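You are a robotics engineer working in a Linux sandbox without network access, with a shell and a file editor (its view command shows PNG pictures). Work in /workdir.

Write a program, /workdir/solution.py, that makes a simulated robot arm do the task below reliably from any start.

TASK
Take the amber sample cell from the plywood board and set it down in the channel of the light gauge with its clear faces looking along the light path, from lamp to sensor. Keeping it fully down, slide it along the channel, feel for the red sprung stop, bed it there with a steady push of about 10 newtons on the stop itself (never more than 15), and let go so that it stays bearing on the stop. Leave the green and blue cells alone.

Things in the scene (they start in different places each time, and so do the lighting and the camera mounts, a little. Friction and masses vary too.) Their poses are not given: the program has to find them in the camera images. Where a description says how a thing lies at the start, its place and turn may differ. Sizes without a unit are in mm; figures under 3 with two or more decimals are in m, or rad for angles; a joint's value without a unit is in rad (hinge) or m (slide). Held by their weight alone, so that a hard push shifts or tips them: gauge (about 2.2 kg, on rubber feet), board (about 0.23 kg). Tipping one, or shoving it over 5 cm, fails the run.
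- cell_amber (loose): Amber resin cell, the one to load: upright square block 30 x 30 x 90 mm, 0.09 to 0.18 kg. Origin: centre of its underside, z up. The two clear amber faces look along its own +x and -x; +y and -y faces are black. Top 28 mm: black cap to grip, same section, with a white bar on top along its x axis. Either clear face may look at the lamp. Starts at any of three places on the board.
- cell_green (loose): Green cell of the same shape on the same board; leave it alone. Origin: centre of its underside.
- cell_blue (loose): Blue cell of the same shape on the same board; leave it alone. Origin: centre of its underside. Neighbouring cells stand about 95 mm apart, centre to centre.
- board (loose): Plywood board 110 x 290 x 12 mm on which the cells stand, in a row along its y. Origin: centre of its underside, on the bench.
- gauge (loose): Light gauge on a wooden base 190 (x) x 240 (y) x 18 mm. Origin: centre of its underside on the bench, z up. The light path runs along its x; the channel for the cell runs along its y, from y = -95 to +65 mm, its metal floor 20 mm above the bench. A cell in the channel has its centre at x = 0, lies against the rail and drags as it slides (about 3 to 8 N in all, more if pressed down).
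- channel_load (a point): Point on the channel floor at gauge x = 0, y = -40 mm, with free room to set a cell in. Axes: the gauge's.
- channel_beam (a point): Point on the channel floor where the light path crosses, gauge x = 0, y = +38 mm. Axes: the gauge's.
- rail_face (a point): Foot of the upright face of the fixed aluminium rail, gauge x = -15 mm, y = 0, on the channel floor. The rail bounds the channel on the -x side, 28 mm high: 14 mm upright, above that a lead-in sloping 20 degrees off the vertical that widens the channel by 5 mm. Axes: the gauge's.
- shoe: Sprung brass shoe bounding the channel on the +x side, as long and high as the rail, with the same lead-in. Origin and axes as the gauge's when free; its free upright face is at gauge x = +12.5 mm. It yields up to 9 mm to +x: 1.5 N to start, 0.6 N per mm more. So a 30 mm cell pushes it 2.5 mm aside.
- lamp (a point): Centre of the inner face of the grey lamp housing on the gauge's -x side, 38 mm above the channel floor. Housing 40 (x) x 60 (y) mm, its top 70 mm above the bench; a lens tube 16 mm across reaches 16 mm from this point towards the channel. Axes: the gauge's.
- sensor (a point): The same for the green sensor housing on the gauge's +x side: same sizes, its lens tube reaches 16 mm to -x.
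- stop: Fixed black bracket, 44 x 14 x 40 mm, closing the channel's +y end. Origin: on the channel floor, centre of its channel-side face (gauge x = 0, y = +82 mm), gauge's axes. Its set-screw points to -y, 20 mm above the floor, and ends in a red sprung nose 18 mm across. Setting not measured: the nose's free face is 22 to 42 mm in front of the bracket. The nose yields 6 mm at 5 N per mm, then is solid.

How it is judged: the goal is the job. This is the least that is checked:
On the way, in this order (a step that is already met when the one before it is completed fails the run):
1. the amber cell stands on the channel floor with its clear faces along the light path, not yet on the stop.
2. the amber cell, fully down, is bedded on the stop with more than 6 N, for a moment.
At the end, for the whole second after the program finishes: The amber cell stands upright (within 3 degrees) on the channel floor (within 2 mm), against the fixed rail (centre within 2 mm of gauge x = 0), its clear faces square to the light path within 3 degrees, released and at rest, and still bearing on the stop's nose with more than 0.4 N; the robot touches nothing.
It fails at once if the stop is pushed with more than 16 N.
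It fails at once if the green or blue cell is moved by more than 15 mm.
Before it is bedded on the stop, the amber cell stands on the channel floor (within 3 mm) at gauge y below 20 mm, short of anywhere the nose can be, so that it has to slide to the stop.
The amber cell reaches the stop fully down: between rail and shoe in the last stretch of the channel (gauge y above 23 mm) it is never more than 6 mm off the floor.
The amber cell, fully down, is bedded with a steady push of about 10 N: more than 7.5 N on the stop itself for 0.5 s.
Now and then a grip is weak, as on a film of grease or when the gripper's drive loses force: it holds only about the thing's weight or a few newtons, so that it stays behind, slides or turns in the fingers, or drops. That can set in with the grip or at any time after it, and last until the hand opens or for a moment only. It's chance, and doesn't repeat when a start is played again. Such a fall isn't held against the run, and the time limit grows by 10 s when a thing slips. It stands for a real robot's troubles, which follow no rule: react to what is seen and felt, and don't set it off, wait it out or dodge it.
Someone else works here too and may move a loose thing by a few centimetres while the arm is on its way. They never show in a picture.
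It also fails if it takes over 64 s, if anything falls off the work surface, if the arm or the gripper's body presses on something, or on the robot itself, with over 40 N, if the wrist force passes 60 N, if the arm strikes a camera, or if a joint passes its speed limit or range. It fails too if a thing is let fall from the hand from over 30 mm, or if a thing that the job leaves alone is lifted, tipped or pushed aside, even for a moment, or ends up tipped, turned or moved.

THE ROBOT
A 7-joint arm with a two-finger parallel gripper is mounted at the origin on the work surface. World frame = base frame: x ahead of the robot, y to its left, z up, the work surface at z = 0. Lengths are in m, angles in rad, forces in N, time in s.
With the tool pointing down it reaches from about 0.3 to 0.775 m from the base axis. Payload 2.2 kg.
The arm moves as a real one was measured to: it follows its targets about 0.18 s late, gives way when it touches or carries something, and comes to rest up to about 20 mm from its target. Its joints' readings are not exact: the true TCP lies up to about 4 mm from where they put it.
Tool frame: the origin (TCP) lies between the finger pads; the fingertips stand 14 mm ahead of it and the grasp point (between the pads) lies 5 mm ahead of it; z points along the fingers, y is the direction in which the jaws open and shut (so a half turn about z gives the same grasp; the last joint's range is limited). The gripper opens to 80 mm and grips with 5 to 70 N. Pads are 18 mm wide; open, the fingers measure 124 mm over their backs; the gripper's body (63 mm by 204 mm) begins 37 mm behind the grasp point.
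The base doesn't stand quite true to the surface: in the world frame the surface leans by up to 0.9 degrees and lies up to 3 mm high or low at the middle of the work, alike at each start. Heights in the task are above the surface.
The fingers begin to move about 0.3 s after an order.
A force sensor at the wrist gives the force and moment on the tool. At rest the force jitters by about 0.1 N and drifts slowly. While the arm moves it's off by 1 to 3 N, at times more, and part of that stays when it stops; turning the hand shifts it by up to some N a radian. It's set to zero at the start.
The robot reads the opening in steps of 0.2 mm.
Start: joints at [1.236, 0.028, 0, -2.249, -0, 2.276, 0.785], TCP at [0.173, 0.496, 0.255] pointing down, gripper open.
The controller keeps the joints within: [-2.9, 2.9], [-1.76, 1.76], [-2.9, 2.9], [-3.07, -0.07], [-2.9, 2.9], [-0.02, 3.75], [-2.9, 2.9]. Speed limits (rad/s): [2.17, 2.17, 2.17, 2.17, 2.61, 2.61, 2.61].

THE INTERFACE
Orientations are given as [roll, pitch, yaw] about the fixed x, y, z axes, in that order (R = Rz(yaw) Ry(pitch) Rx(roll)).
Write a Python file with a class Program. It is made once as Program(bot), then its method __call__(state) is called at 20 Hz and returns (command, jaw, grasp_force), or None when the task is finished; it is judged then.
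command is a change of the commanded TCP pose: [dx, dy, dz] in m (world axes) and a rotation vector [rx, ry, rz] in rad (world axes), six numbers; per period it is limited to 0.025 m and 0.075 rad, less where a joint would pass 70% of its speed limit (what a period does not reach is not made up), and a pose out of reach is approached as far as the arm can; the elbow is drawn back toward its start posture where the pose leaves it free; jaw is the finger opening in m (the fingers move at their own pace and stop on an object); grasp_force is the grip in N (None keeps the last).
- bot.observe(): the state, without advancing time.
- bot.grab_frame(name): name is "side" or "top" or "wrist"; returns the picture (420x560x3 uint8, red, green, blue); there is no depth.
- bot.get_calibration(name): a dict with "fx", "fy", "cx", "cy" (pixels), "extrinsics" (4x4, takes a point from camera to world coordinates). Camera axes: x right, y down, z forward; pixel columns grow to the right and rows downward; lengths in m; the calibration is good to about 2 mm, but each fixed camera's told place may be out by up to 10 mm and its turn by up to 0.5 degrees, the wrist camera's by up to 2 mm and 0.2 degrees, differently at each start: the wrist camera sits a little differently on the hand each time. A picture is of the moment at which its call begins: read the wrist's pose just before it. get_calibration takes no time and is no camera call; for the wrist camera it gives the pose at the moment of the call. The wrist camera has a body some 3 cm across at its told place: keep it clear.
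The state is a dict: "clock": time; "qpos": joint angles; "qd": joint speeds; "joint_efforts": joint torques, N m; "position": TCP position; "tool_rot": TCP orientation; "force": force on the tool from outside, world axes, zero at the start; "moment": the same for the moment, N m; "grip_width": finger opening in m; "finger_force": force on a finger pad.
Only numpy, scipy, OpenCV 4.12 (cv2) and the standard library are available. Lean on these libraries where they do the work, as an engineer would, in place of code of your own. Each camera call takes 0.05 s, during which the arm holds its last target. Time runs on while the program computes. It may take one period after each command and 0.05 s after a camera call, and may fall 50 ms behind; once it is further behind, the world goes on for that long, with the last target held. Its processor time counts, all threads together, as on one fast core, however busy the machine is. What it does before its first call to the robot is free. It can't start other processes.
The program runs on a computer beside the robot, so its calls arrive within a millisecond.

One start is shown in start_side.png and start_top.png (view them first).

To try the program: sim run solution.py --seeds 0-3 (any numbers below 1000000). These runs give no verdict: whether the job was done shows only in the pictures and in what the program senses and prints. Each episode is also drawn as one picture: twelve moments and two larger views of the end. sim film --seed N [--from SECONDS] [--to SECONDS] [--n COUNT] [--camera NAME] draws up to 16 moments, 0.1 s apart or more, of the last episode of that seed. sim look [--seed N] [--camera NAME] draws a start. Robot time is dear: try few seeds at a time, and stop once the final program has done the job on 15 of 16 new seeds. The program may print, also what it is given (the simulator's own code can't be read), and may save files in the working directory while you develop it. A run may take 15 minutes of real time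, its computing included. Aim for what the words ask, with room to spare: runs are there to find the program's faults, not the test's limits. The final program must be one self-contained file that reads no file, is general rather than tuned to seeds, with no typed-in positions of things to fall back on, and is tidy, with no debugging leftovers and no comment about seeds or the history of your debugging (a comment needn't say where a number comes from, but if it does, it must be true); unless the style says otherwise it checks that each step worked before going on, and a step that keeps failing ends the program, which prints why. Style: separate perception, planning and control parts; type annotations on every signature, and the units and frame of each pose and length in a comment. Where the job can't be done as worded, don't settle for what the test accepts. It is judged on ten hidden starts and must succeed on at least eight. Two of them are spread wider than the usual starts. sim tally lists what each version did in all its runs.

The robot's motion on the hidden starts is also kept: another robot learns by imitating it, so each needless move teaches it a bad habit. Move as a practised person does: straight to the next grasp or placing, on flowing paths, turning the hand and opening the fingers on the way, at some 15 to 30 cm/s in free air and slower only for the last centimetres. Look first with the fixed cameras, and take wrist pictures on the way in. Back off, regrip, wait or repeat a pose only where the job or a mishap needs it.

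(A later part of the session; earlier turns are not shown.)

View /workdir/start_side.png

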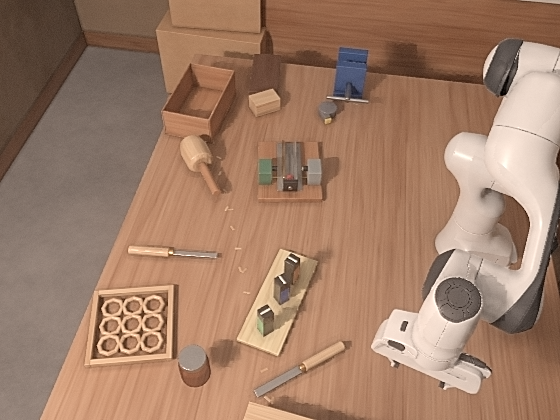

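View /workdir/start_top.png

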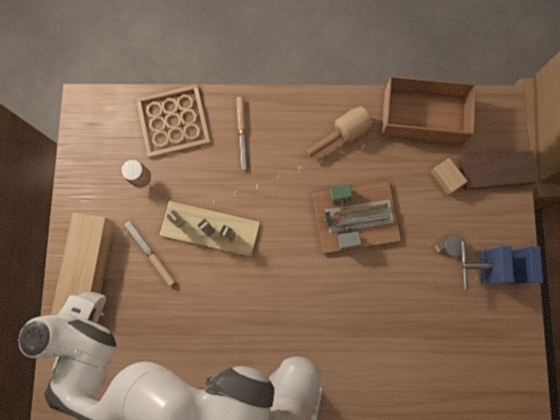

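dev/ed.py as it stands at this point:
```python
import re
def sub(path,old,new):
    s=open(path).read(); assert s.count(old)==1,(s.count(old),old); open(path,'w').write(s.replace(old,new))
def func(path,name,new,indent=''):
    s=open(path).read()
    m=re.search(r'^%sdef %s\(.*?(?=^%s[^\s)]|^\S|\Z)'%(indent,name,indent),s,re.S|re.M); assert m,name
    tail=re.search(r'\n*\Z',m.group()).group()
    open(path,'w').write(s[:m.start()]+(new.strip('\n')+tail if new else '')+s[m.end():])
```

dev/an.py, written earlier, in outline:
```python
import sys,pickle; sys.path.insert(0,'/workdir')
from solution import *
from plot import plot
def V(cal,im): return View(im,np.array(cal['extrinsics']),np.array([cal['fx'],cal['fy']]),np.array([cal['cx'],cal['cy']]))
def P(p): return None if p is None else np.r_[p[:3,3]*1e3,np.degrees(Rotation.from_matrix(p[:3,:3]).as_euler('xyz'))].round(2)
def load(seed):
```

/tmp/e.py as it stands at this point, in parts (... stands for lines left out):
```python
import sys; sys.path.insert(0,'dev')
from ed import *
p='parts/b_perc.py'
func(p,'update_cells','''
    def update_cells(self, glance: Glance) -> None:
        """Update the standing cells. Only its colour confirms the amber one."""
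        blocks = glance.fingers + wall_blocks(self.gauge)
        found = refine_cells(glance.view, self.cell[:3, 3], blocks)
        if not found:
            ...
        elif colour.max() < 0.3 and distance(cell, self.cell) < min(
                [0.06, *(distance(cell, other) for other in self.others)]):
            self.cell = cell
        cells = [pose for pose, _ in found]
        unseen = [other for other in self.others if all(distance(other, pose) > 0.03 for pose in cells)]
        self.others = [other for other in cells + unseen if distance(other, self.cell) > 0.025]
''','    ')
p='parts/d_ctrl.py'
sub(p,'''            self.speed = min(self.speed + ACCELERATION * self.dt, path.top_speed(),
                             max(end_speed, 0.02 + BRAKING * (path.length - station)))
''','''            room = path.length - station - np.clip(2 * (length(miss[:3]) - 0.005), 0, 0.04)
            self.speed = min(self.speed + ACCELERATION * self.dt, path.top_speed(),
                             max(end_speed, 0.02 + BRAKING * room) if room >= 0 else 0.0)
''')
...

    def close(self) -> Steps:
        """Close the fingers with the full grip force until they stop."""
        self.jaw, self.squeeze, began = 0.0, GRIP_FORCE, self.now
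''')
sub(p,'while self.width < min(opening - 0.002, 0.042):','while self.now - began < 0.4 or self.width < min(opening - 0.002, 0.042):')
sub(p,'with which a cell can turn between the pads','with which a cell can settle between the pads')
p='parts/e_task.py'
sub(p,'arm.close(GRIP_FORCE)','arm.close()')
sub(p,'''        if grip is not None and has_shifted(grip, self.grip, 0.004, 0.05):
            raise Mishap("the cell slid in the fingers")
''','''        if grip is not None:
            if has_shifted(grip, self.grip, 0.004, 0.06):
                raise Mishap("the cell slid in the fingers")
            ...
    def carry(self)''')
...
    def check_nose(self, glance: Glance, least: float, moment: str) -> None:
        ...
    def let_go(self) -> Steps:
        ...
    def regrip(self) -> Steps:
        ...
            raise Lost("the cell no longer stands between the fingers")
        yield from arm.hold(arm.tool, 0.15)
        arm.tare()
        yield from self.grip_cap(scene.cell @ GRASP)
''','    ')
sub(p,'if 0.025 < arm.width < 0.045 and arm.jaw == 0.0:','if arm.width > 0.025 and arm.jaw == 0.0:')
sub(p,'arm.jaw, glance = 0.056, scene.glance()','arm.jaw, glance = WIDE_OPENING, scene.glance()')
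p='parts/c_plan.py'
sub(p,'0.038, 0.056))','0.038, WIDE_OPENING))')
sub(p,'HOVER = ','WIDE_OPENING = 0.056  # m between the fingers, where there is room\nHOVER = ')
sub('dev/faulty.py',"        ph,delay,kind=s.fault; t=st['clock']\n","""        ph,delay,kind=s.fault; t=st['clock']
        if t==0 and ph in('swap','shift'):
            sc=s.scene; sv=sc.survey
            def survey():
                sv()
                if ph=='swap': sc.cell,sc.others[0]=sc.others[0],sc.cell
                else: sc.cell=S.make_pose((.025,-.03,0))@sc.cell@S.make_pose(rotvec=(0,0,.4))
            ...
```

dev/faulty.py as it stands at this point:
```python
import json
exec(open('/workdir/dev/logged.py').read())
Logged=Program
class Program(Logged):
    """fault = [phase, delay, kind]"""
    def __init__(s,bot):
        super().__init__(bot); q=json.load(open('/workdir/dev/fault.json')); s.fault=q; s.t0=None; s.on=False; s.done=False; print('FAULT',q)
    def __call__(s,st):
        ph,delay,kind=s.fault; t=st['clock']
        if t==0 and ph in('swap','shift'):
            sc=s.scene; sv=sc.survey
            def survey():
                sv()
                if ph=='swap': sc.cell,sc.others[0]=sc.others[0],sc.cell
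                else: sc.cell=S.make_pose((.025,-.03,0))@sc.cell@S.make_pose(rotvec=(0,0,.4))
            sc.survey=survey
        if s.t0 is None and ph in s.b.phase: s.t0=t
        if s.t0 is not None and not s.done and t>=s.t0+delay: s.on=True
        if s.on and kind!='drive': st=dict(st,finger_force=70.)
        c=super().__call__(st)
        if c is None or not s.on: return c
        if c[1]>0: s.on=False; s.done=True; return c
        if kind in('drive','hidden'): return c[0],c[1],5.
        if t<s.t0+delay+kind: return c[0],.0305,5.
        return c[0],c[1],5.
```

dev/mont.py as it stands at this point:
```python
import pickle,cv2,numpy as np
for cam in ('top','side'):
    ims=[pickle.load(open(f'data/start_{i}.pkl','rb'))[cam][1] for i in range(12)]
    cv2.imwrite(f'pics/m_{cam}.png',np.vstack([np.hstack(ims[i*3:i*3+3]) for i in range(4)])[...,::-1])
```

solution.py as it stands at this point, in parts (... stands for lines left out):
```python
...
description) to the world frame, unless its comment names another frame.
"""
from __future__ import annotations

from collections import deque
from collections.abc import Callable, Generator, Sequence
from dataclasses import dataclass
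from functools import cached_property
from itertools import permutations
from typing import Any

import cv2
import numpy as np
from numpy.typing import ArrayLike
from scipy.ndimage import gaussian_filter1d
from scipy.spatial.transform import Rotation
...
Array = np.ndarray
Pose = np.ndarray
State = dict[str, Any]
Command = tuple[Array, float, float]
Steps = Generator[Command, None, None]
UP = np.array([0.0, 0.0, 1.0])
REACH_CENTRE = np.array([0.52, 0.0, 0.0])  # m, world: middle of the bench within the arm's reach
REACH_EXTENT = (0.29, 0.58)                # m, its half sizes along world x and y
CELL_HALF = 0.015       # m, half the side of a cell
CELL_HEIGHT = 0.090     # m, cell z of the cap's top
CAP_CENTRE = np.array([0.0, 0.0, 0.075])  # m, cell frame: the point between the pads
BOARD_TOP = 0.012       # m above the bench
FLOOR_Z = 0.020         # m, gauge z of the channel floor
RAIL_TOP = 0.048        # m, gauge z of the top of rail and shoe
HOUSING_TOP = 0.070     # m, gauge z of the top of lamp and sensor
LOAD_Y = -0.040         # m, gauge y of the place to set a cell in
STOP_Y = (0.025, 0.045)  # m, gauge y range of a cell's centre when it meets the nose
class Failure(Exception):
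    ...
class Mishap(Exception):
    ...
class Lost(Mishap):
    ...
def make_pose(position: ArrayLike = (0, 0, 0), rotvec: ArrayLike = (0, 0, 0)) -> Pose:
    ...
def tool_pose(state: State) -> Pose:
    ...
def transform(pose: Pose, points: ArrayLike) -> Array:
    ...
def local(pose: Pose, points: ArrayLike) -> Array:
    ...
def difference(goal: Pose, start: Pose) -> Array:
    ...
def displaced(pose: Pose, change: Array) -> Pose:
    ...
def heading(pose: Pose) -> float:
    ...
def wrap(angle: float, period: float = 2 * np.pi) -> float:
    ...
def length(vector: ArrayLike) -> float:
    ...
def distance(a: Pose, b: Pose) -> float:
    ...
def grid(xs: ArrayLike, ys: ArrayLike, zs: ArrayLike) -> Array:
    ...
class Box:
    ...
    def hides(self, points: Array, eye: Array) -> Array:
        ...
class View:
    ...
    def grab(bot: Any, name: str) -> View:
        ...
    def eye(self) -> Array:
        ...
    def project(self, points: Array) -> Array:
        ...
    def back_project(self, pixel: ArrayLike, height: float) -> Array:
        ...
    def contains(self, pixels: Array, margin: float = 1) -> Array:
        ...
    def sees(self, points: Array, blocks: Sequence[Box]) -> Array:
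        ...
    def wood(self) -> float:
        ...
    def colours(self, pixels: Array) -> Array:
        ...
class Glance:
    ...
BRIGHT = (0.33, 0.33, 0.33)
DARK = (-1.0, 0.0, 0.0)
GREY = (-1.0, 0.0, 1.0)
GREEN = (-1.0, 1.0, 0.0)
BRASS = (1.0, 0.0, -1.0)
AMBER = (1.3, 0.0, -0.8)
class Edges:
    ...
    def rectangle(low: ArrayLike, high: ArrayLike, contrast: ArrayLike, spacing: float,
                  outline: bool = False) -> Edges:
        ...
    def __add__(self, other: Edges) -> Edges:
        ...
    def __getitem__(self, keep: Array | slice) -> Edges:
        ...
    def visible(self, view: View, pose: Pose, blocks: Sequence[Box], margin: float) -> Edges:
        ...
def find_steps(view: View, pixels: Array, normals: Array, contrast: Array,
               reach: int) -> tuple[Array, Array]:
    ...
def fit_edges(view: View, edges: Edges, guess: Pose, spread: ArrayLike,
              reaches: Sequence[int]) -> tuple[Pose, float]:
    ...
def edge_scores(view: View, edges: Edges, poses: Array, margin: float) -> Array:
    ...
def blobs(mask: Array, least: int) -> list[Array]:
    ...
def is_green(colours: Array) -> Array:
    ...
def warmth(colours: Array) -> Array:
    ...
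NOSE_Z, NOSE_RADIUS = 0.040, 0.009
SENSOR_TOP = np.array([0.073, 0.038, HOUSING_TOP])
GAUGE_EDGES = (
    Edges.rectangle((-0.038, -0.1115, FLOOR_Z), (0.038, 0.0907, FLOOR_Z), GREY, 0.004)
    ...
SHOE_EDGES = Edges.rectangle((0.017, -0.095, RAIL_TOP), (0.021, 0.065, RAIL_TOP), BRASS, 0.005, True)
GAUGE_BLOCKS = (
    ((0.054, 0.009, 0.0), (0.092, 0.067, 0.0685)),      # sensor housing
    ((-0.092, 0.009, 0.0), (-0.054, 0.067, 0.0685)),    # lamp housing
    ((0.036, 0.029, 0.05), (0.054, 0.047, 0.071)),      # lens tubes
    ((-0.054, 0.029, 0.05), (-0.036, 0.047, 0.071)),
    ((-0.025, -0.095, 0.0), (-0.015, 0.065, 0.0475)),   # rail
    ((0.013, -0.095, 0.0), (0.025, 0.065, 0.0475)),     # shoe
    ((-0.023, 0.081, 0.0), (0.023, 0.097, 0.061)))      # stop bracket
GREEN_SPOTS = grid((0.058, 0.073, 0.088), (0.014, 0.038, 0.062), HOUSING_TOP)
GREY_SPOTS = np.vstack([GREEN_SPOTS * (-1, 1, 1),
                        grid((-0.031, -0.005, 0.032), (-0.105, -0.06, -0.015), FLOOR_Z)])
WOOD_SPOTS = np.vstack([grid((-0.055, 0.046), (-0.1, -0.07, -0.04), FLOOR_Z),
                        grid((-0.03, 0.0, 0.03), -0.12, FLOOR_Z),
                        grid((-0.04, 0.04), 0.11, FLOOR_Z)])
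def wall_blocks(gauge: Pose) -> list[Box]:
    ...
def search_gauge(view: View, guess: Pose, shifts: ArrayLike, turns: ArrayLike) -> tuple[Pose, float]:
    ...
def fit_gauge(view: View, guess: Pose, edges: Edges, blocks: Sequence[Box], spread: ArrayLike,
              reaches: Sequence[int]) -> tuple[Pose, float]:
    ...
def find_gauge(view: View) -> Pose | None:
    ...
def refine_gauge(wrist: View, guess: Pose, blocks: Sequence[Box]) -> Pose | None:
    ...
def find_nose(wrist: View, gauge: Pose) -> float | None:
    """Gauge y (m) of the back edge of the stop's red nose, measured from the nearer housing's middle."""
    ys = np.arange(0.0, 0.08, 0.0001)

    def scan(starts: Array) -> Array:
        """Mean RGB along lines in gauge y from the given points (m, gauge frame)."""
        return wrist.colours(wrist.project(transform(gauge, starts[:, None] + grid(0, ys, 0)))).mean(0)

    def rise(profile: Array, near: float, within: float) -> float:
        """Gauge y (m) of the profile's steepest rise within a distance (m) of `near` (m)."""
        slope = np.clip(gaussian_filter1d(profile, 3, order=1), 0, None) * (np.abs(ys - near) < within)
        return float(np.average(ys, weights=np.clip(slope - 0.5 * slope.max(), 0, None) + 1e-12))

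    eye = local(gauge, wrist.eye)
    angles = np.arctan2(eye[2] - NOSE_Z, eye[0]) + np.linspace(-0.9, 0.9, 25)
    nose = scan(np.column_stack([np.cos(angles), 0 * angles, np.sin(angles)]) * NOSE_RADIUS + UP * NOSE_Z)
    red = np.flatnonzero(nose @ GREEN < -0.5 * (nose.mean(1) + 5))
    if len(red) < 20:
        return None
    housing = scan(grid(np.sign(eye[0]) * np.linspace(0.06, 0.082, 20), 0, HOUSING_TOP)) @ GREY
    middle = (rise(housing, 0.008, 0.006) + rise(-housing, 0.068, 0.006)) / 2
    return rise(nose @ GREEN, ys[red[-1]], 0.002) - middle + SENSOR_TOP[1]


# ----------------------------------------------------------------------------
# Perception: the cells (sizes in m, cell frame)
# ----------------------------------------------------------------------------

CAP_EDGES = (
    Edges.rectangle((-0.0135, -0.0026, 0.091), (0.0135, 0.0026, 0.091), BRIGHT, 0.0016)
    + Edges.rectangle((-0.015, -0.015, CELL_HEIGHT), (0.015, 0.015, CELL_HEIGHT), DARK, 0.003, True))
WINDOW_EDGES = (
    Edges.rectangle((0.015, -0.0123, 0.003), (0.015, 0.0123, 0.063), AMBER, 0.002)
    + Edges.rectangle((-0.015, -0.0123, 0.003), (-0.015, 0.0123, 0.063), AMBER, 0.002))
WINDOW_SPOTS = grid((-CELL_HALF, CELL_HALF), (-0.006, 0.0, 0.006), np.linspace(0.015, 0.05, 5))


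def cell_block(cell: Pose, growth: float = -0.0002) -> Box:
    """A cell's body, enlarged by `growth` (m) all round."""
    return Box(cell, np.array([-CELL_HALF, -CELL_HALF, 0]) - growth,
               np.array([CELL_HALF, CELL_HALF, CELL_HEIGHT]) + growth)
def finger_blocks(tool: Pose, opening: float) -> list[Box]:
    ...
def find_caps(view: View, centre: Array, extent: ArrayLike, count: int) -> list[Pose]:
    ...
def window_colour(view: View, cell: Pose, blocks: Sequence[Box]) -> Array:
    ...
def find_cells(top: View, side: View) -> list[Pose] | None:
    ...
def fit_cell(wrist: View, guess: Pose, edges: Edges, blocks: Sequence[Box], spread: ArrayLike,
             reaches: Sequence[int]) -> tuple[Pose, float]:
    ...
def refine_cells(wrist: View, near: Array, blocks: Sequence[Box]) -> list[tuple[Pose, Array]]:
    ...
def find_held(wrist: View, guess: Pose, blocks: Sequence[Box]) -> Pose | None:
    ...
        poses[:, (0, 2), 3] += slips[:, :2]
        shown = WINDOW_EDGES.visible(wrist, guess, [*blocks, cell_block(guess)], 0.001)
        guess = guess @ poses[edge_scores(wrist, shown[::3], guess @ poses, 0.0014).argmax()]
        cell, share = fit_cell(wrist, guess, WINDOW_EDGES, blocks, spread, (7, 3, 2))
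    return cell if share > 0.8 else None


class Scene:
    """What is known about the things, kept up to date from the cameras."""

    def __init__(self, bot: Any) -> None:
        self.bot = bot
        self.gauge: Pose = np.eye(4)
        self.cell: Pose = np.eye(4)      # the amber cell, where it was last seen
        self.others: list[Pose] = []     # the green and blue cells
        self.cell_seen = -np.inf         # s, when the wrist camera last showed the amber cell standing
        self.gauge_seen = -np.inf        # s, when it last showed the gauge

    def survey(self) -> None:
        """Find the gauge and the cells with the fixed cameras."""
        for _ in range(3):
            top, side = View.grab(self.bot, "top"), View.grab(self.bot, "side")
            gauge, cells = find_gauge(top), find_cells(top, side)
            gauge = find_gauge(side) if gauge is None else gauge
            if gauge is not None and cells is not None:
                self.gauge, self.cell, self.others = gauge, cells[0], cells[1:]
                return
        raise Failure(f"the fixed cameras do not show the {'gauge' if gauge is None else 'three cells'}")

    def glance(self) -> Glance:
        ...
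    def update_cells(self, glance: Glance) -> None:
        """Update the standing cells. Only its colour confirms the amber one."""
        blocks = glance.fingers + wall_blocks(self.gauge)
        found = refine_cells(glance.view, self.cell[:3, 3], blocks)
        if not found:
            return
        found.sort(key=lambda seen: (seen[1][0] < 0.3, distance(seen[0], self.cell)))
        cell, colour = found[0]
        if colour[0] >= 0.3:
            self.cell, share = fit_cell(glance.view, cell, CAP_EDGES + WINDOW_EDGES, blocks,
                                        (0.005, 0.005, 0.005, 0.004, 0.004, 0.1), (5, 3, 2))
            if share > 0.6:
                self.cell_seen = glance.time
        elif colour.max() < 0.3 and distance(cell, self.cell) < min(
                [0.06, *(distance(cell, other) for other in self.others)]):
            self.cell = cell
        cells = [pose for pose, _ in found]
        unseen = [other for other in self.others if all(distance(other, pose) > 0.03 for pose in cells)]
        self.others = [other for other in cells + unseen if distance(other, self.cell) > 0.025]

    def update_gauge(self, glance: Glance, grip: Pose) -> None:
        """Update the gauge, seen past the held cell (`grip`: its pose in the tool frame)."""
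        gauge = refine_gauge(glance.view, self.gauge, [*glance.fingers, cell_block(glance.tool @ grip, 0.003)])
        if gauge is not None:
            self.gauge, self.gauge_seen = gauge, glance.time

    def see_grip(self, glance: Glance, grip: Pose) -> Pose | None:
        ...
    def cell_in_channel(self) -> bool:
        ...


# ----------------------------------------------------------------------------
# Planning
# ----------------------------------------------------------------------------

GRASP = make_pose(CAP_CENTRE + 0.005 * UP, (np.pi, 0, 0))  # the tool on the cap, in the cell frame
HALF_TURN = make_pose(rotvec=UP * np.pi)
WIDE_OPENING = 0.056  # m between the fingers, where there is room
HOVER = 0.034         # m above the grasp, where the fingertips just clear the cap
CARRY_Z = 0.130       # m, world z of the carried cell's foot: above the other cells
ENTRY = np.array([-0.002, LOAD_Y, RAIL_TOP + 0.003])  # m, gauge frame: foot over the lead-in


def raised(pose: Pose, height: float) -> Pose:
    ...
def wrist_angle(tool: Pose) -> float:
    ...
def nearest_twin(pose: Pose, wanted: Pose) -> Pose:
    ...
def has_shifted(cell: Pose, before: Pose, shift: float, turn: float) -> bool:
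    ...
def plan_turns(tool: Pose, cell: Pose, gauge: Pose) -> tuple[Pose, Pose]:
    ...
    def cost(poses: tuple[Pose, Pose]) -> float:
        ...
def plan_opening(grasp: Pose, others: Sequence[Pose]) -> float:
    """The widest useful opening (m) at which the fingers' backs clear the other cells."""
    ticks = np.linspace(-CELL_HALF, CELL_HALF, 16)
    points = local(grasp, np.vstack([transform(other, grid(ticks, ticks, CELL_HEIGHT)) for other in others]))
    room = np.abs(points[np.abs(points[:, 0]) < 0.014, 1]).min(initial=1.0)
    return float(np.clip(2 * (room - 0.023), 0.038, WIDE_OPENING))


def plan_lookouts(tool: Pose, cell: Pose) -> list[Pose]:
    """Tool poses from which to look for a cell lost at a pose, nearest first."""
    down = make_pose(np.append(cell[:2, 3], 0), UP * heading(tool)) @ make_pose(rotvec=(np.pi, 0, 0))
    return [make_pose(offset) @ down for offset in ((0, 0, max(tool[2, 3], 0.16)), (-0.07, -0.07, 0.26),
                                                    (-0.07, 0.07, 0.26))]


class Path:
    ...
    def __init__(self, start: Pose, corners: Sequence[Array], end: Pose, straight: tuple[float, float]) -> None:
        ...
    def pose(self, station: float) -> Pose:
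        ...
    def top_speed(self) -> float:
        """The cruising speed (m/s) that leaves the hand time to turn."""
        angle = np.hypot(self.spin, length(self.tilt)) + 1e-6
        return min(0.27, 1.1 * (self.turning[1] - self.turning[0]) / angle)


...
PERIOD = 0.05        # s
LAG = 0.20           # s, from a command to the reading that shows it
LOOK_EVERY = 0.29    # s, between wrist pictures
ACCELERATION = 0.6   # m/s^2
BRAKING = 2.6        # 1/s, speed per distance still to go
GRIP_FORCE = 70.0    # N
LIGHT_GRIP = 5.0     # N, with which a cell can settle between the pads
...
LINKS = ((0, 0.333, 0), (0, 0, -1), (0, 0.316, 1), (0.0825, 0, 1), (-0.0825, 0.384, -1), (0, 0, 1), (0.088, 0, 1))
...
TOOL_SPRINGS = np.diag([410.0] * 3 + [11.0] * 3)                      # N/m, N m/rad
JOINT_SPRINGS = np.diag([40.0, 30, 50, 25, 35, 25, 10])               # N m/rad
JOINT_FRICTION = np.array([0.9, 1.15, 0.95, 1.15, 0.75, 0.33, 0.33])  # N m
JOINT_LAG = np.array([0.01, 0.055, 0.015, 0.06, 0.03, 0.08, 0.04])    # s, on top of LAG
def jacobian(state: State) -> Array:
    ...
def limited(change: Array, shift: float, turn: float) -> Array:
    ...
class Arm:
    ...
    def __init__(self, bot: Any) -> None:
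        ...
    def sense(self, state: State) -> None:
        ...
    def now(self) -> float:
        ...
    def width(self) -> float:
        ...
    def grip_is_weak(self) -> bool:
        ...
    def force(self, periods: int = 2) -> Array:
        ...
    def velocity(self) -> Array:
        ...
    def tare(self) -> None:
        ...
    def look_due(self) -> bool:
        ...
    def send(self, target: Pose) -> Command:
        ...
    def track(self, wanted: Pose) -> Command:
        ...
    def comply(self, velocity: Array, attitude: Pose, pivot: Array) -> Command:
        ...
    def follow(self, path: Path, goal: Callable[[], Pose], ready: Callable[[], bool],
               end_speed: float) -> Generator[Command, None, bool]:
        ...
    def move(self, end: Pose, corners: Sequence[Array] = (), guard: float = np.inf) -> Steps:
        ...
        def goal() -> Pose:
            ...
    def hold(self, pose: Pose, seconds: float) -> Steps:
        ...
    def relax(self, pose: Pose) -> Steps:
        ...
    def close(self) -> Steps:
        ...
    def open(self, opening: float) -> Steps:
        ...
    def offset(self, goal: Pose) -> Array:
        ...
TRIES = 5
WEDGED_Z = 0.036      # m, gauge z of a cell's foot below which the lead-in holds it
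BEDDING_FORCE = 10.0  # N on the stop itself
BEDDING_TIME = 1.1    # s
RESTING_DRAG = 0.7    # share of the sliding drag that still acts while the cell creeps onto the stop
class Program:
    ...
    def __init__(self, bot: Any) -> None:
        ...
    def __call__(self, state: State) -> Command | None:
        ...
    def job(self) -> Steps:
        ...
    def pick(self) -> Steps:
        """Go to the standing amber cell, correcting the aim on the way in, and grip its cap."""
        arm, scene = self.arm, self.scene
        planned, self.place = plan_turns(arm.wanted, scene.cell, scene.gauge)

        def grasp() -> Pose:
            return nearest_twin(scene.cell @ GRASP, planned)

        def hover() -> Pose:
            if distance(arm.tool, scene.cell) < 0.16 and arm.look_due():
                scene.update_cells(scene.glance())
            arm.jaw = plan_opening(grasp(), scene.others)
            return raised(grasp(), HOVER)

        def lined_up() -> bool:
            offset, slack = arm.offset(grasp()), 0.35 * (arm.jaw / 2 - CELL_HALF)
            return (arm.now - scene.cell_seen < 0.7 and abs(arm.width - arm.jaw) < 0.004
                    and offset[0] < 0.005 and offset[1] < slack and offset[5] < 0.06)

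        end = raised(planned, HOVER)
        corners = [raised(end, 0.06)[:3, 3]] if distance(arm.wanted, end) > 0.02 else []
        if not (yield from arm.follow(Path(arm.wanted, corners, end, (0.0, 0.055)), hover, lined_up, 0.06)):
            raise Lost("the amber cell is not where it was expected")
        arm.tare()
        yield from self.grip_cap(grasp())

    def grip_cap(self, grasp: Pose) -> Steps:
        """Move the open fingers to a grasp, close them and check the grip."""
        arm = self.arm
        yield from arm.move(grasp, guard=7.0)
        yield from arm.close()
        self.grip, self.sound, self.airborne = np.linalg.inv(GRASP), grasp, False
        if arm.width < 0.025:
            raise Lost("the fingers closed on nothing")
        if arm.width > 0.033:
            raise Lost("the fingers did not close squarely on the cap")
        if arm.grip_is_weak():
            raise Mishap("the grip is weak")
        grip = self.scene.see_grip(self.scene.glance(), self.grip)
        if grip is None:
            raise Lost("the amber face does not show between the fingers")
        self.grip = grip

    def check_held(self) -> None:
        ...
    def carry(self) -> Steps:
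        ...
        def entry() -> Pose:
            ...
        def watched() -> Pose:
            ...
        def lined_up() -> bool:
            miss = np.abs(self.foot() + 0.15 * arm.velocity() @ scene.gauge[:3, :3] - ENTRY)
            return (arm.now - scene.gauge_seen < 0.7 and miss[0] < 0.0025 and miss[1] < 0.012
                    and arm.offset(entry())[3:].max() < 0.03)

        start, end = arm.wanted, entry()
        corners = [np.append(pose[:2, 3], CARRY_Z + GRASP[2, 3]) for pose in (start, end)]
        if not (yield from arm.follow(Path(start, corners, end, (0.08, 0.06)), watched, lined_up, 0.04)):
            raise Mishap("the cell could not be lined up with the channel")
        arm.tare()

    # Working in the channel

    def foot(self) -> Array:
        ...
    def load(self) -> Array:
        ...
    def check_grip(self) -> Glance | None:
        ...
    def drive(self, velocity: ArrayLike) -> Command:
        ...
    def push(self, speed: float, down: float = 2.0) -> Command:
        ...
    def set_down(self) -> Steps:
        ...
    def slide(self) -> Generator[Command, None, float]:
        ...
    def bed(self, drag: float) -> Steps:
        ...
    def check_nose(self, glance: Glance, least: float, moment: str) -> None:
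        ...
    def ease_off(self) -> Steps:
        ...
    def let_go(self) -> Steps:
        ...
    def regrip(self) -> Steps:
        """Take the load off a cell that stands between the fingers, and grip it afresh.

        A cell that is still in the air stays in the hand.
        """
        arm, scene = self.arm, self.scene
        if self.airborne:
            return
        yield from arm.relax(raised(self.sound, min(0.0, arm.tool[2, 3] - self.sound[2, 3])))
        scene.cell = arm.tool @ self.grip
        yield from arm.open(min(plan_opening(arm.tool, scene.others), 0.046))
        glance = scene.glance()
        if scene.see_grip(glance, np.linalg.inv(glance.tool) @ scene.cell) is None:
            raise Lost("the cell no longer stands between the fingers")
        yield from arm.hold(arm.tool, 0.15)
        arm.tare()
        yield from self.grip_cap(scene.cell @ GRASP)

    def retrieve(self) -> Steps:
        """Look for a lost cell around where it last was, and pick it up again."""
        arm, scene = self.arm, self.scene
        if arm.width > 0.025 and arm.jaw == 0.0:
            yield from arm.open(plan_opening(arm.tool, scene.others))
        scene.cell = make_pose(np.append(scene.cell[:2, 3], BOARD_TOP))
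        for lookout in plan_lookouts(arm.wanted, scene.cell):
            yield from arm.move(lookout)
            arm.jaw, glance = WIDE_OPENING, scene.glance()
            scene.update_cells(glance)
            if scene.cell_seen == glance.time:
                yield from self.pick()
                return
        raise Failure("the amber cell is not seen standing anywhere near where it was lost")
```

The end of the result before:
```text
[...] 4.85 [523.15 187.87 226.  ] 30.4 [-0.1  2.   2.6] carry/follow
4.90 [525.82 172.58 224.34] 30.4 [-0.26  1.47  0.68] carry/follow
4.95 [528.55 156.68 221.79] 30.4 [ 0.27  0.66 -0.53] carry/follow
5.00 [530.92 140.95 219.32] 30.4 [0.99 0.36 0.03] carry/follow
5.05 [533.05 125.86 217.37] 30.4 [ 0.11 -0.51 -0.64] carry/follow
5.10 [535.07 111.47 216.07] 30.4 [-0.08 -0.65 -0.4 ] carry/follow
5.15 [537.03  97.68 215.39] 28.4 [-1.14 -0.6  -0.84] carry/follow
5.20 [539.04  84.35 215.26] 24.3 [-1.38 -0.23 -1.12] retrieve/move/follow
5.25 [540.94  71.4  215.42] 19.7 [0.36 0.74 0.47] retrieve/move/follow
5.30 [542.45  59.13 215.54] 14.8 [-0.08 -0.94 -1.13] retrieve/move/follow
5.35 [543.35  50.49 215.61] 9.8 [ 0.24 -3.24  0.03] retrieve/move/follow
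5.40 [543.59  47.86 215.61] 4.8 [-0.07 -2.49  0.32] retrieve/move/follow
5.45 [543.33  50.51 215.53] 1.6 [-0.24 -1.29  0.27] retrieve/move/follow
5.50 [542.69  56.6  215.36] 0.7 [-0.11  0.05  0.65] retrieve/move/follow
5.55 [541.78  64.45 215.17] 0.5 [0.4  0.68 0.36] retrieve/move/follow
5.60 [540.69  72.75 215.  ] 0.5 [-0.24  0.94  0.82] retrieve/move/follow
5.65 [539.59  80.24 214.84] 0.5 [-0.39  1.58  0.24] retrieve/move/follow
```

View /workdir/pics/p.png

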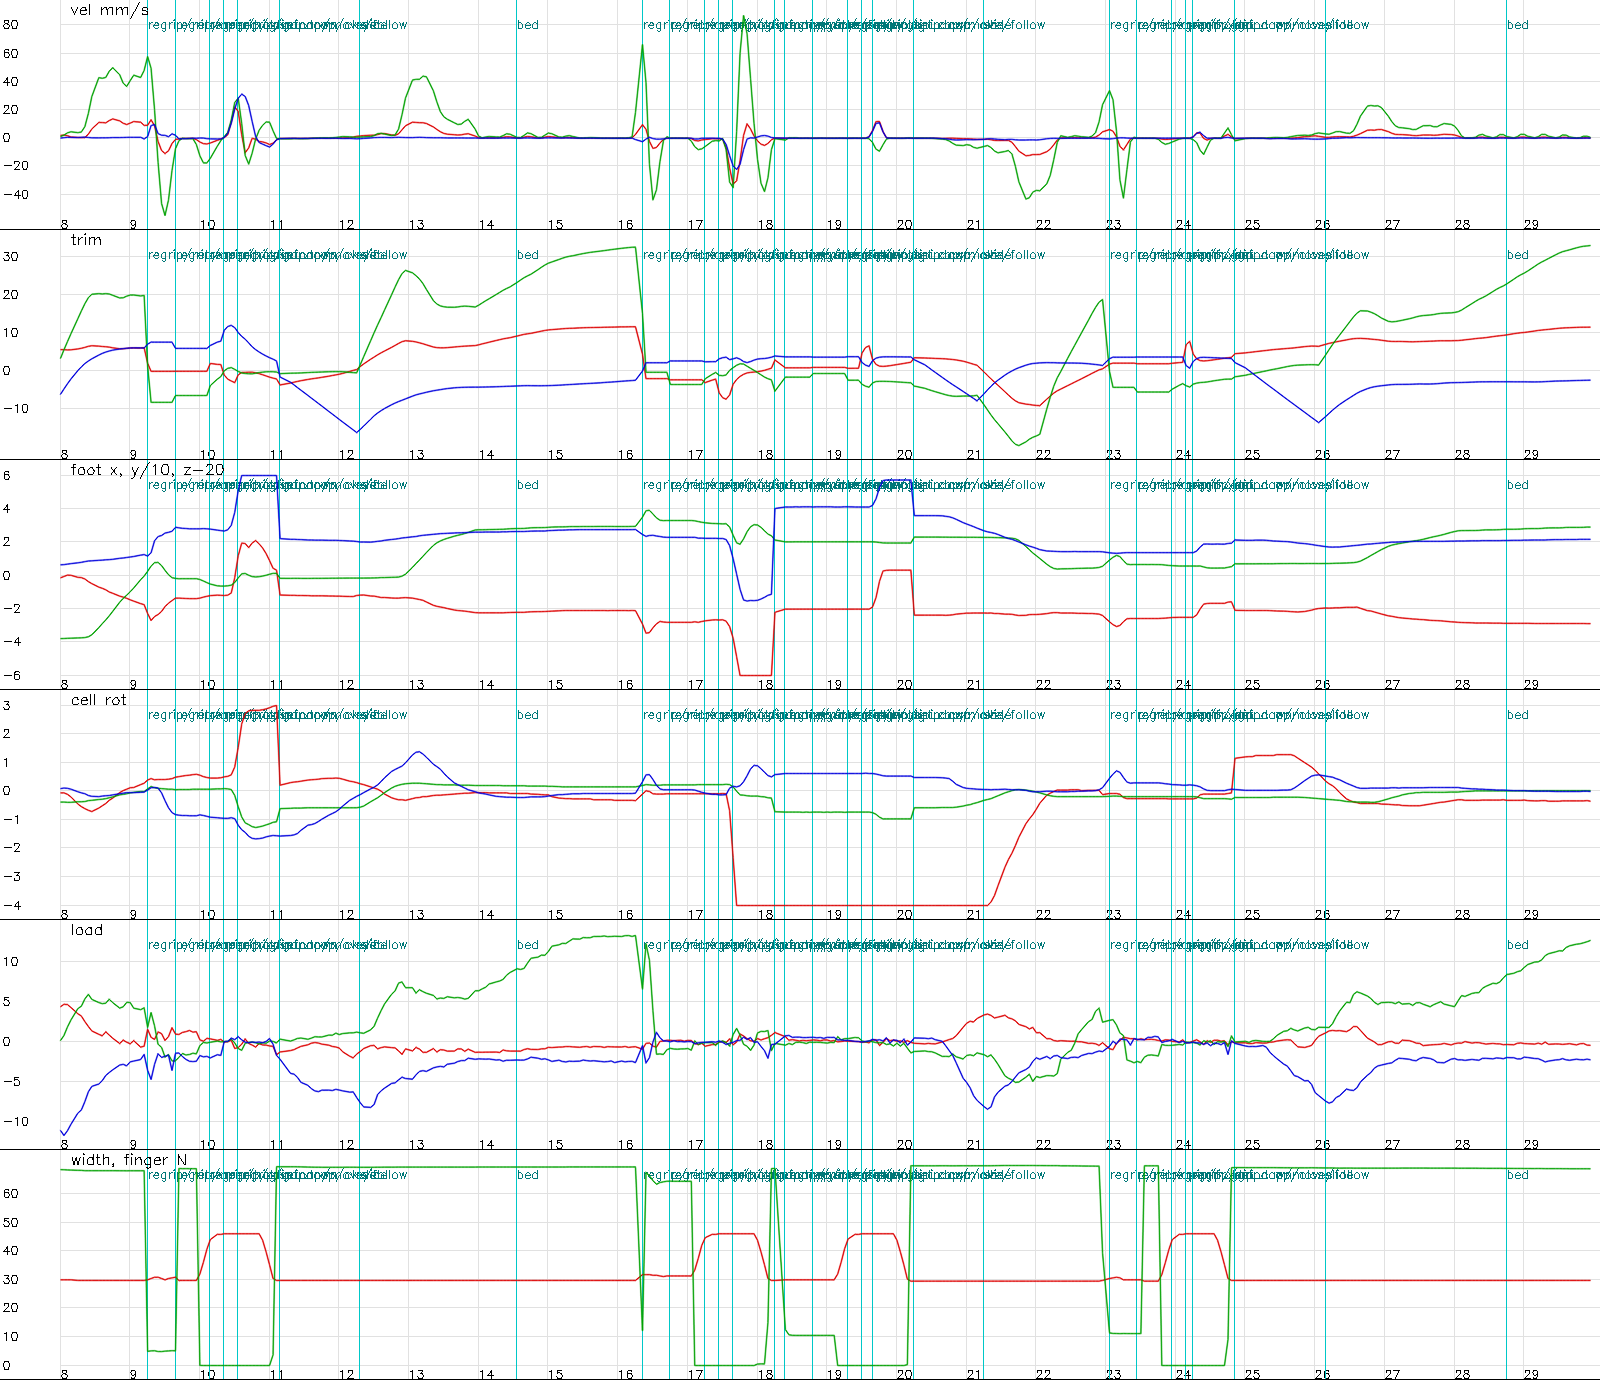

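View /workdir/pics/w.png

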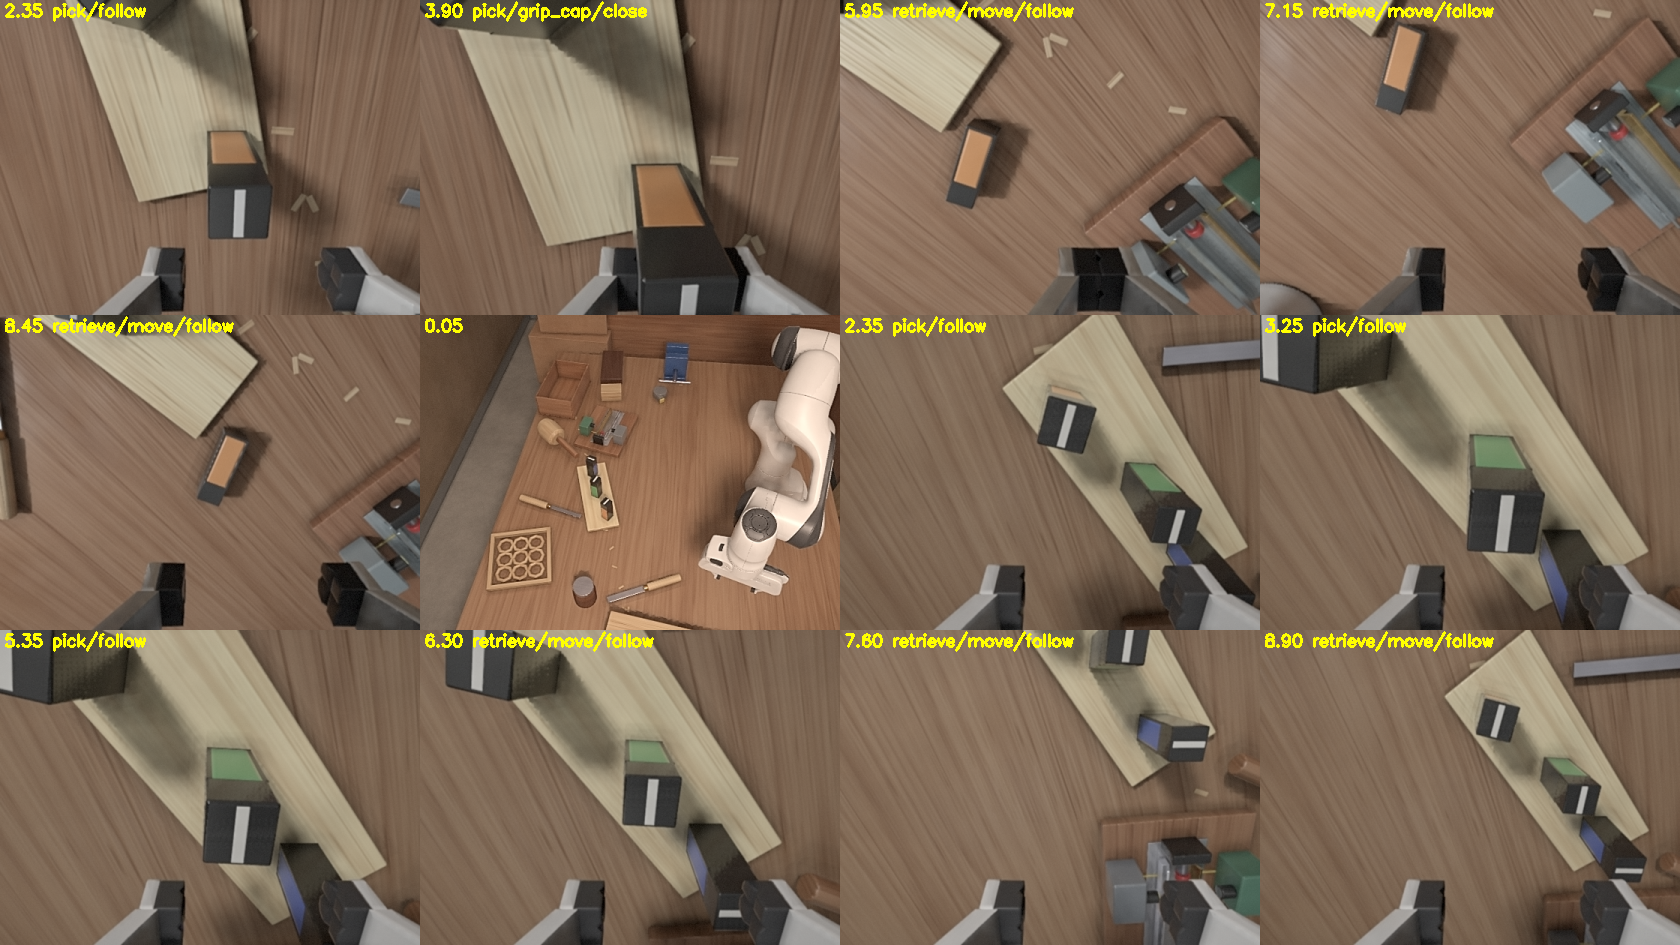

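```bash
cd /workdir; cat > /tmp/e.py <<'E'
import sys; sys.path.insert(0,'dev')
from ed import *
p='parts/b_perc.py'
sub(p,'WINDOW_SPOTS = ','''BODY_EDGES = reduce(Edges.__add__, (
    Edges.rectangle(CELL_HALF * np.array([*a, 0]), (*CELL_HALF * np.array(b), CELL_HEIGHT), DARK, 0.004, True)
    for a, b in (((-1, -1), (1, -1)), ((-1, 1), (1, 1)), ((-1, -1), (-1, 1)), ((1, -1), (1, 1)))))
WINDOW_SPOTS = ''')
sub(p,'class Scene:','''def find_toppled(wrist: View, blocks: Sequence[Box]) -> Pose | None:
    """Pose of the amber cell lying on its side, turned about its own z so that its x points up."""
    colours = cv2.blur(wrist.image, (5, 5))
    tint, dark = warmth(colours) / wrist.wood, colours[..., 0] < 0.8 * np.median(colours[::4, ::4, 0])
    mask = cv2.morphologyEx(np.uint8(dark & (tint < 0.6) | (tint > 1.4)), cv2.MORPH_CLOSE, np.ones((7, 7)))
    best, best_share = None, 0.65
    for contour in cv2.findContours(mask, cv2.RETR_EXTERNAL, cv2.CHAIN_APPROX_SIMPLE)[0]:
        outline = [wrist.back_project(pixel, 0.02)[:2] for pixel in cv2.convexHull(contour)[:, 0]]
        centre, size, angle = cv2.minAreaRect(np.float32(outline))
        if not (0.06 < max(size) < 0.14 and 0.02 < min(size) < 0.07):
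            continue
        for end, roll in product((0, np.pi), (0, np.pi / 2)):
            turn = np.radians(angle + 90 * (size[0] < size[1])) + end
            guess = (make_pose((*centre, 0.02), UP * turn) @ make_pose(rotvec=(0, -np.pi / 2, 0))
                     @ make_pose(-UP * CELL_HEIGHT / 2, UP * roll))
            cell, share = fit_cell(wrist, guess, BODY_EDGES + WINDOW_EDGES, blocks,
                                   (0.008, 0.008, 0.008, 0.05, 0.05, 1e-5), (12, 6, 3, 2))
            if share > best_share and window_colour(wrist, cell, blocks)[0] >= 0.3:
                best, best_share = cell @ make_pose(rotvec=-UP * roll), share
    return best


class Scene:''')
sub(p,'''        self.cell_seen = -np.inf ''','''        self.not_amber: list[Pose] = []  # cells that the wrist camera has shown to be green or blue
        self.bench: View | None = None   # the bench from above, before the arm came over it
        self.cell_seen = -np.inf ''')
sub(p,'self.gauge, self.cell, self.others = gauge, cells[0], cells[1:]','self.gauge, self.cell, self.others, self.bench = gauge, cells[0], cells[1:], top')
sub(p,'''        self.others = [other for other in cells + unseen if''','''        self.not_amber += [pose for pose, colour in found if colour[1:].max() > 0.5]
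        if colour[0] < 0.3 and self.ruled_out(self.cell):
            self.cell = next((other for other in self.others if not self.ruled_out(other)), self.cell)
        self.others = [other for other in cells + unseen if''')
sub(p,'''    def update_gauge(''','''    def ruled_out(self, cell: Pose) -> bool:
        """Whether the cell at a pose has been seen to be green or blue."""
        return any(distance(cell, other) < 0.025 for other in self.not_amber)

    def clutter(self, points: Array) -> float:
        """How unlike bare bench the given points (N, 3; m, world) look, in grey levels."""
        colours = self.bench.colours(self.bench.project(points)[None])
        return float(np.sqrt(np.mean((colours - np.median(self.bench.image[::10, ::10], axis=(0, 1))) ** 2)))

    def update_gauge(''')
sub('parts/a_head.py','import cached_property','import cached_property, reduce')
sub('parts/a_head.py','import permutations','import permutations, product')
p='parts/c_plan.py'
sub(p,'HALF_TURN = ','''# The same for a toppled cell: the hand leans 30 degrees to take it and 60 degrees to stand it up.
SLANT_GRASP = make_pose(CAP_CENTRE + (0.003, 0, 0), (0, np.pi / 3, 0)) @ make_pose(-CAP_CENTRE) @ GRASP
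HALF_TURN = ''')
func(p,'plan_lookouts','''
def plan_lookouts(tool: Pose) -> list[Pose]:
    """Tool poses from which to look for a cell lost with the tool at a pose, nearest first."""
    down = make_pose(np.append(tool[:2, 3], 0), UP * heading(tool)) @ make_pose(rotvec=(np.pi, 0, 0))
    offsets = ((0, 0, max(tool[2, 3], 0.16)), (-0.07, 0.08, 0.26), (-0.07, -0.08, 0.26))
    return [make_pose(offset) @ down for offset in offsets]


def hand_fits(tool: Pose, scene: Scene) -> bool:
    """Whether the open hand can come down to a pose without meeting the gauge or another cell."""
    fingers = grid((-0.012, 0.012), np.linspace(-0.045, 0.045, 7), (0.012, -0.015))
    body = grid(np.linspace(-0.035, 0.035, 5), np.linspace(-0.105, 0.105, 15), np.linspace(-0.13, -0.032, 6))
    blocks = [*(cell_block(other, 0.006) for other in scene.others),
              *(Box(scene.gauge, *corners) for corners in GAUGE_BLOCKS)]
    return not any(block.hides(transform(tool, np.vstack([fingers, body])), 1e3 * UP).any() for block in blocks)


def plan_stand(scene: Scene) -> Pose:
    """A pose for the toppled cell to stand in, on the barest stretch of bench with room for the hand."""
    footprint = grid(np.linspace(-0.07, 0.22, 30), np.linspace(-0.11, 0.11, 23), 0)
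    places = [make_pose(rotvec=UP * bearing) @ make_pose((radius, 0, 0), UP * turn)
              for bearing, radius, turn in grid(np.linspace(-0.7, 0.7, 8), (0.35, 0.41), (-np.pi / 2, np.pi / 2))]
    return min((place for place in places if abs(wrist_angle(place)) < 1.5),
               key=lambda place: scene.clutter(transform(place, footprint)))
''')
sub(p,'''@ make_pose((radius, 0, 0), UP * turn)
              for bearing, radius, turn in grid(np.linspace(-0.7, 0.7, 8), (0.35, 0.41), (-np.pi / 2, np.pi / 2))]
    return min((place for place in places if abs(wrist_angle(place)) < 1.5),
               key=lambda place''','''@ make_pose((radius, 0, 0), UP * np.pi / 2)
              for bearing, radius in product(np.linspace(-1.3, 0.5, 10), (0.33, 0.39))]
    return min(places, key=lambda place''')
sub(p,'np.hypot(self.spin, length(self.tilt))','np.hypot(self.spin, 3 * length(self.tilt))')
sub(p,'leaves the hand time to turn."""','leaves the hand time to turn, and more to tilt."""')
p='parts/d_ctrl.py'
func(p,'move','''
    def move(self, end: Pose, corners: Sequence[Array] = (), straight: tuple[float, float] = (0.0, 0.0)) -> Steps:
        """Go to a pose along a `Path` with the given corners and straight stretches."""
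        yield from self.follow(Path(self.wanted, corners, end, straight), lambda: end, lambda: True, 0.0)

    def lower(self, end: Pose) -> Generator[Command, None, bool]:
        """Go straight to a pose, but stop if something pushes the hand up. Returns whether it did."""
        self.tare()
        for command in self.move(end):
            yield command
            if self.force()[2] > 6.0:
                yield from self.relax(self.tool)
                return True
        return False
''','    ')
p='parts/e_task.py'
sub(p,'TRIES = 5','TRIES = 7')
sub(p,'''        arm.tare()
        yield from self.grip_cap(grasp())''','        yield from self.grip_cap(grasp())')
sub(p,'''        arm.tare()
        yield from self.grip_cap(scene''','        yield from self.grip_cap(scene')
sub(p,'''        yield from arm.move(grasp, guard=7.0)
''','''        if (yield from arm.lower(grasp)):
            raise Lost("a finger met something on the way down")
''')
func(p,'retrieve','''
    def retrieve(self) -> Steps:
        """Look for a lost cell around where it last was, and pick it up again."""
        arm, scene = self.arm, self.scene
        if arm.width > 0.025 and arm.jaw == 0.0:
            yield from arm.open(plan_opening(arm.tool, scene.others))
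        scene.cell = make_pose(np.append(scene.cell[:2, 3], BOARD_TOP))
        for lookout in plan_lookouts(arm.wanted):
            yield from arm.move(lookout)
            arm.jaw = WIDE_OPENING
            yield from arm.hold(lookout, 2 * LAG)
            glance = scene.glance()
            scene.update_cells(glance)
            if scene.cell_seen < glance.time:
                toppled = find_toppled(glance.view, [*glance.fingers, *map(cell_block, scene.others)])
                if toppled is None:
                    continue
                yield from self.stand_up(toppled)
            yield from self.pick()
            return
        raise Failure("the amber cell is not seen anywhere near where it was lost")

    def stand_up(self, toppled: Pose) -> Steps:
        """Take the cell lying at a pose by its cap, and stand it on bare bench."""
        arm, scene = self.arm, self.scene
        grasp, scene.cell = toppled @ SLANT_GRASP, plan_stand(scene)
        if abs(wrist_angle(grasp)) > 2.8 or not hand_fits(grasp, scene):
            raise Failure("the amber cell has toppled where the hand cannot take it")
        yield from arm.move(raised(grasp, 0.04), [raised(grasp, 0.17)[:3, 3]], (0.0, 0.09))
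        yield from arm.lower(grasp)
        yield from arm.close()
        if not 0.025 < arm.width < 0.034 or arm.grip_is_weak():
            raise Lost("the fingers did not get a firm hold of the toppled cell")
        stand = scene.cell @ SLANT_GRASP
        corners = [raised(grasp, 0.2)[:3, 3], raised(stand, 0.14)[:3, 3]]
        for command in arm.move(raised(stand, 0.012), corners, (0.1, 0.04)):
            yield command
            if arm.width < 0.025:
                scene.cell = arm.tool
                raise Lost("the cell slipped out of the fingers")
        yield from arm.hold(arm.wanted, 2 * LAG)
        for depth in (0.004, 0.012, 0.02, 0.028):
            if (yield from arm.lower(raised(stand, -depth))):
                break
        else:
            raise Failure("the bench was not felt under the cell")
        yield from arm.open(WIDE_OPENING)
        yield from arm.move(plan_lookouts(arm.wanted)[0], straight=(0.03, 0.0))
''','    ')
sub(p,'''        for depth in (0.004, 0.012, 0.02, 0.028):
            if (yield from arm.lower(raised(stand, -depth))):
                break
        else:
            raise Failure("the bench was not felt under the cell")
''','''        arm.tare()
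        while arm.force()[2] < 3.5:
            if arm.tool[2, 3] < stand[2, 3] - 0.03:
                raise Failure("the bench was not felt under the cell")
            yield arm.comply(-0.02 * UP, stand, arm.tool[:3, 3])
''')
sub('dev/faulty.py',"        if kind in('drive','hidden')","""        if kind=='behind':
            s.tc=getattr(s,'tc',None) or (t if 'carry' in s.b.phase else None)
            return c[0],(.0315 if s.tc is None or t<s.tc+.1 else 0.),5.
        if kind=='drop': return c[0],(.034 if t<s.t0+delay+.2 else 0.),5.
        if kind in('drive','hidden')""")
E
python3 /tmp/e.py; cat parts/*.py > solution.py; python3 - <<'E'
import sys,time; sys.path.insert(0,'dev')
from an import *
L,p=load(22); sc=Scene(None); sc.gauge=L[-1]['gauge']; sc.others=L[-1]['others']; sc.bench=V(*p[0][1:3])
for st,cal,im,_,_ in p[-4:-1]:
    t=time.time(); c=find_toppled(V(cal,im),finger_blocks(tool_pose(st),st['grip_width'])); print(None if c is None else (c[:3,3]*1e3,c[:3,2],c[:3,0],hand_fits(c@SLANT_GRASP,sc),wrist_angle(c@SLANT_GRASP)),time.time()-t)
ims=[]
for i in (0,4,5,6,8,11,14,18,19,20,21,22):
    sc.bench=V(*pickle.load(open(f'data/start_{i}.pkl','rb'))['top']); s=plan_stand(sc); im=sc.bench.image.copy()
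    cv2.polylines(im,[np.int32(sc.bench.project(transform(s,[(-.07,-.11,0),(.22,-.11,0),(.22,.11,0),(-.07,.11,0),(0,0,0)])))],True,(0,255,255)); ims.append(({'clock':i},None,im,'',''))
sheet(ims)
E
```

View /workdir/pics/w.png

```text
(array([479.98, 154.98,   5.86]), array([-0.89, -0.45,  0.04]), array([0.03, 0.02, 1.  ]), True, np.float64(0.6018909963864916)) 0.016127347946166992
(array([486.02, 152.21,  13.51]), array([-0.9 , -0.44, -0.01]), array([-0.01, -0.01,  1.  ]), True, np.float64(0.601529082735504)) 0.02010059356689453
(array([482.88, 151.46,  11.75]), array([-0.9 , -0.44,  0.02]), array([0.02, 0.01, 1.  ]), True, np.float64(0.6082730371883525)) 0.013876676559448242
```

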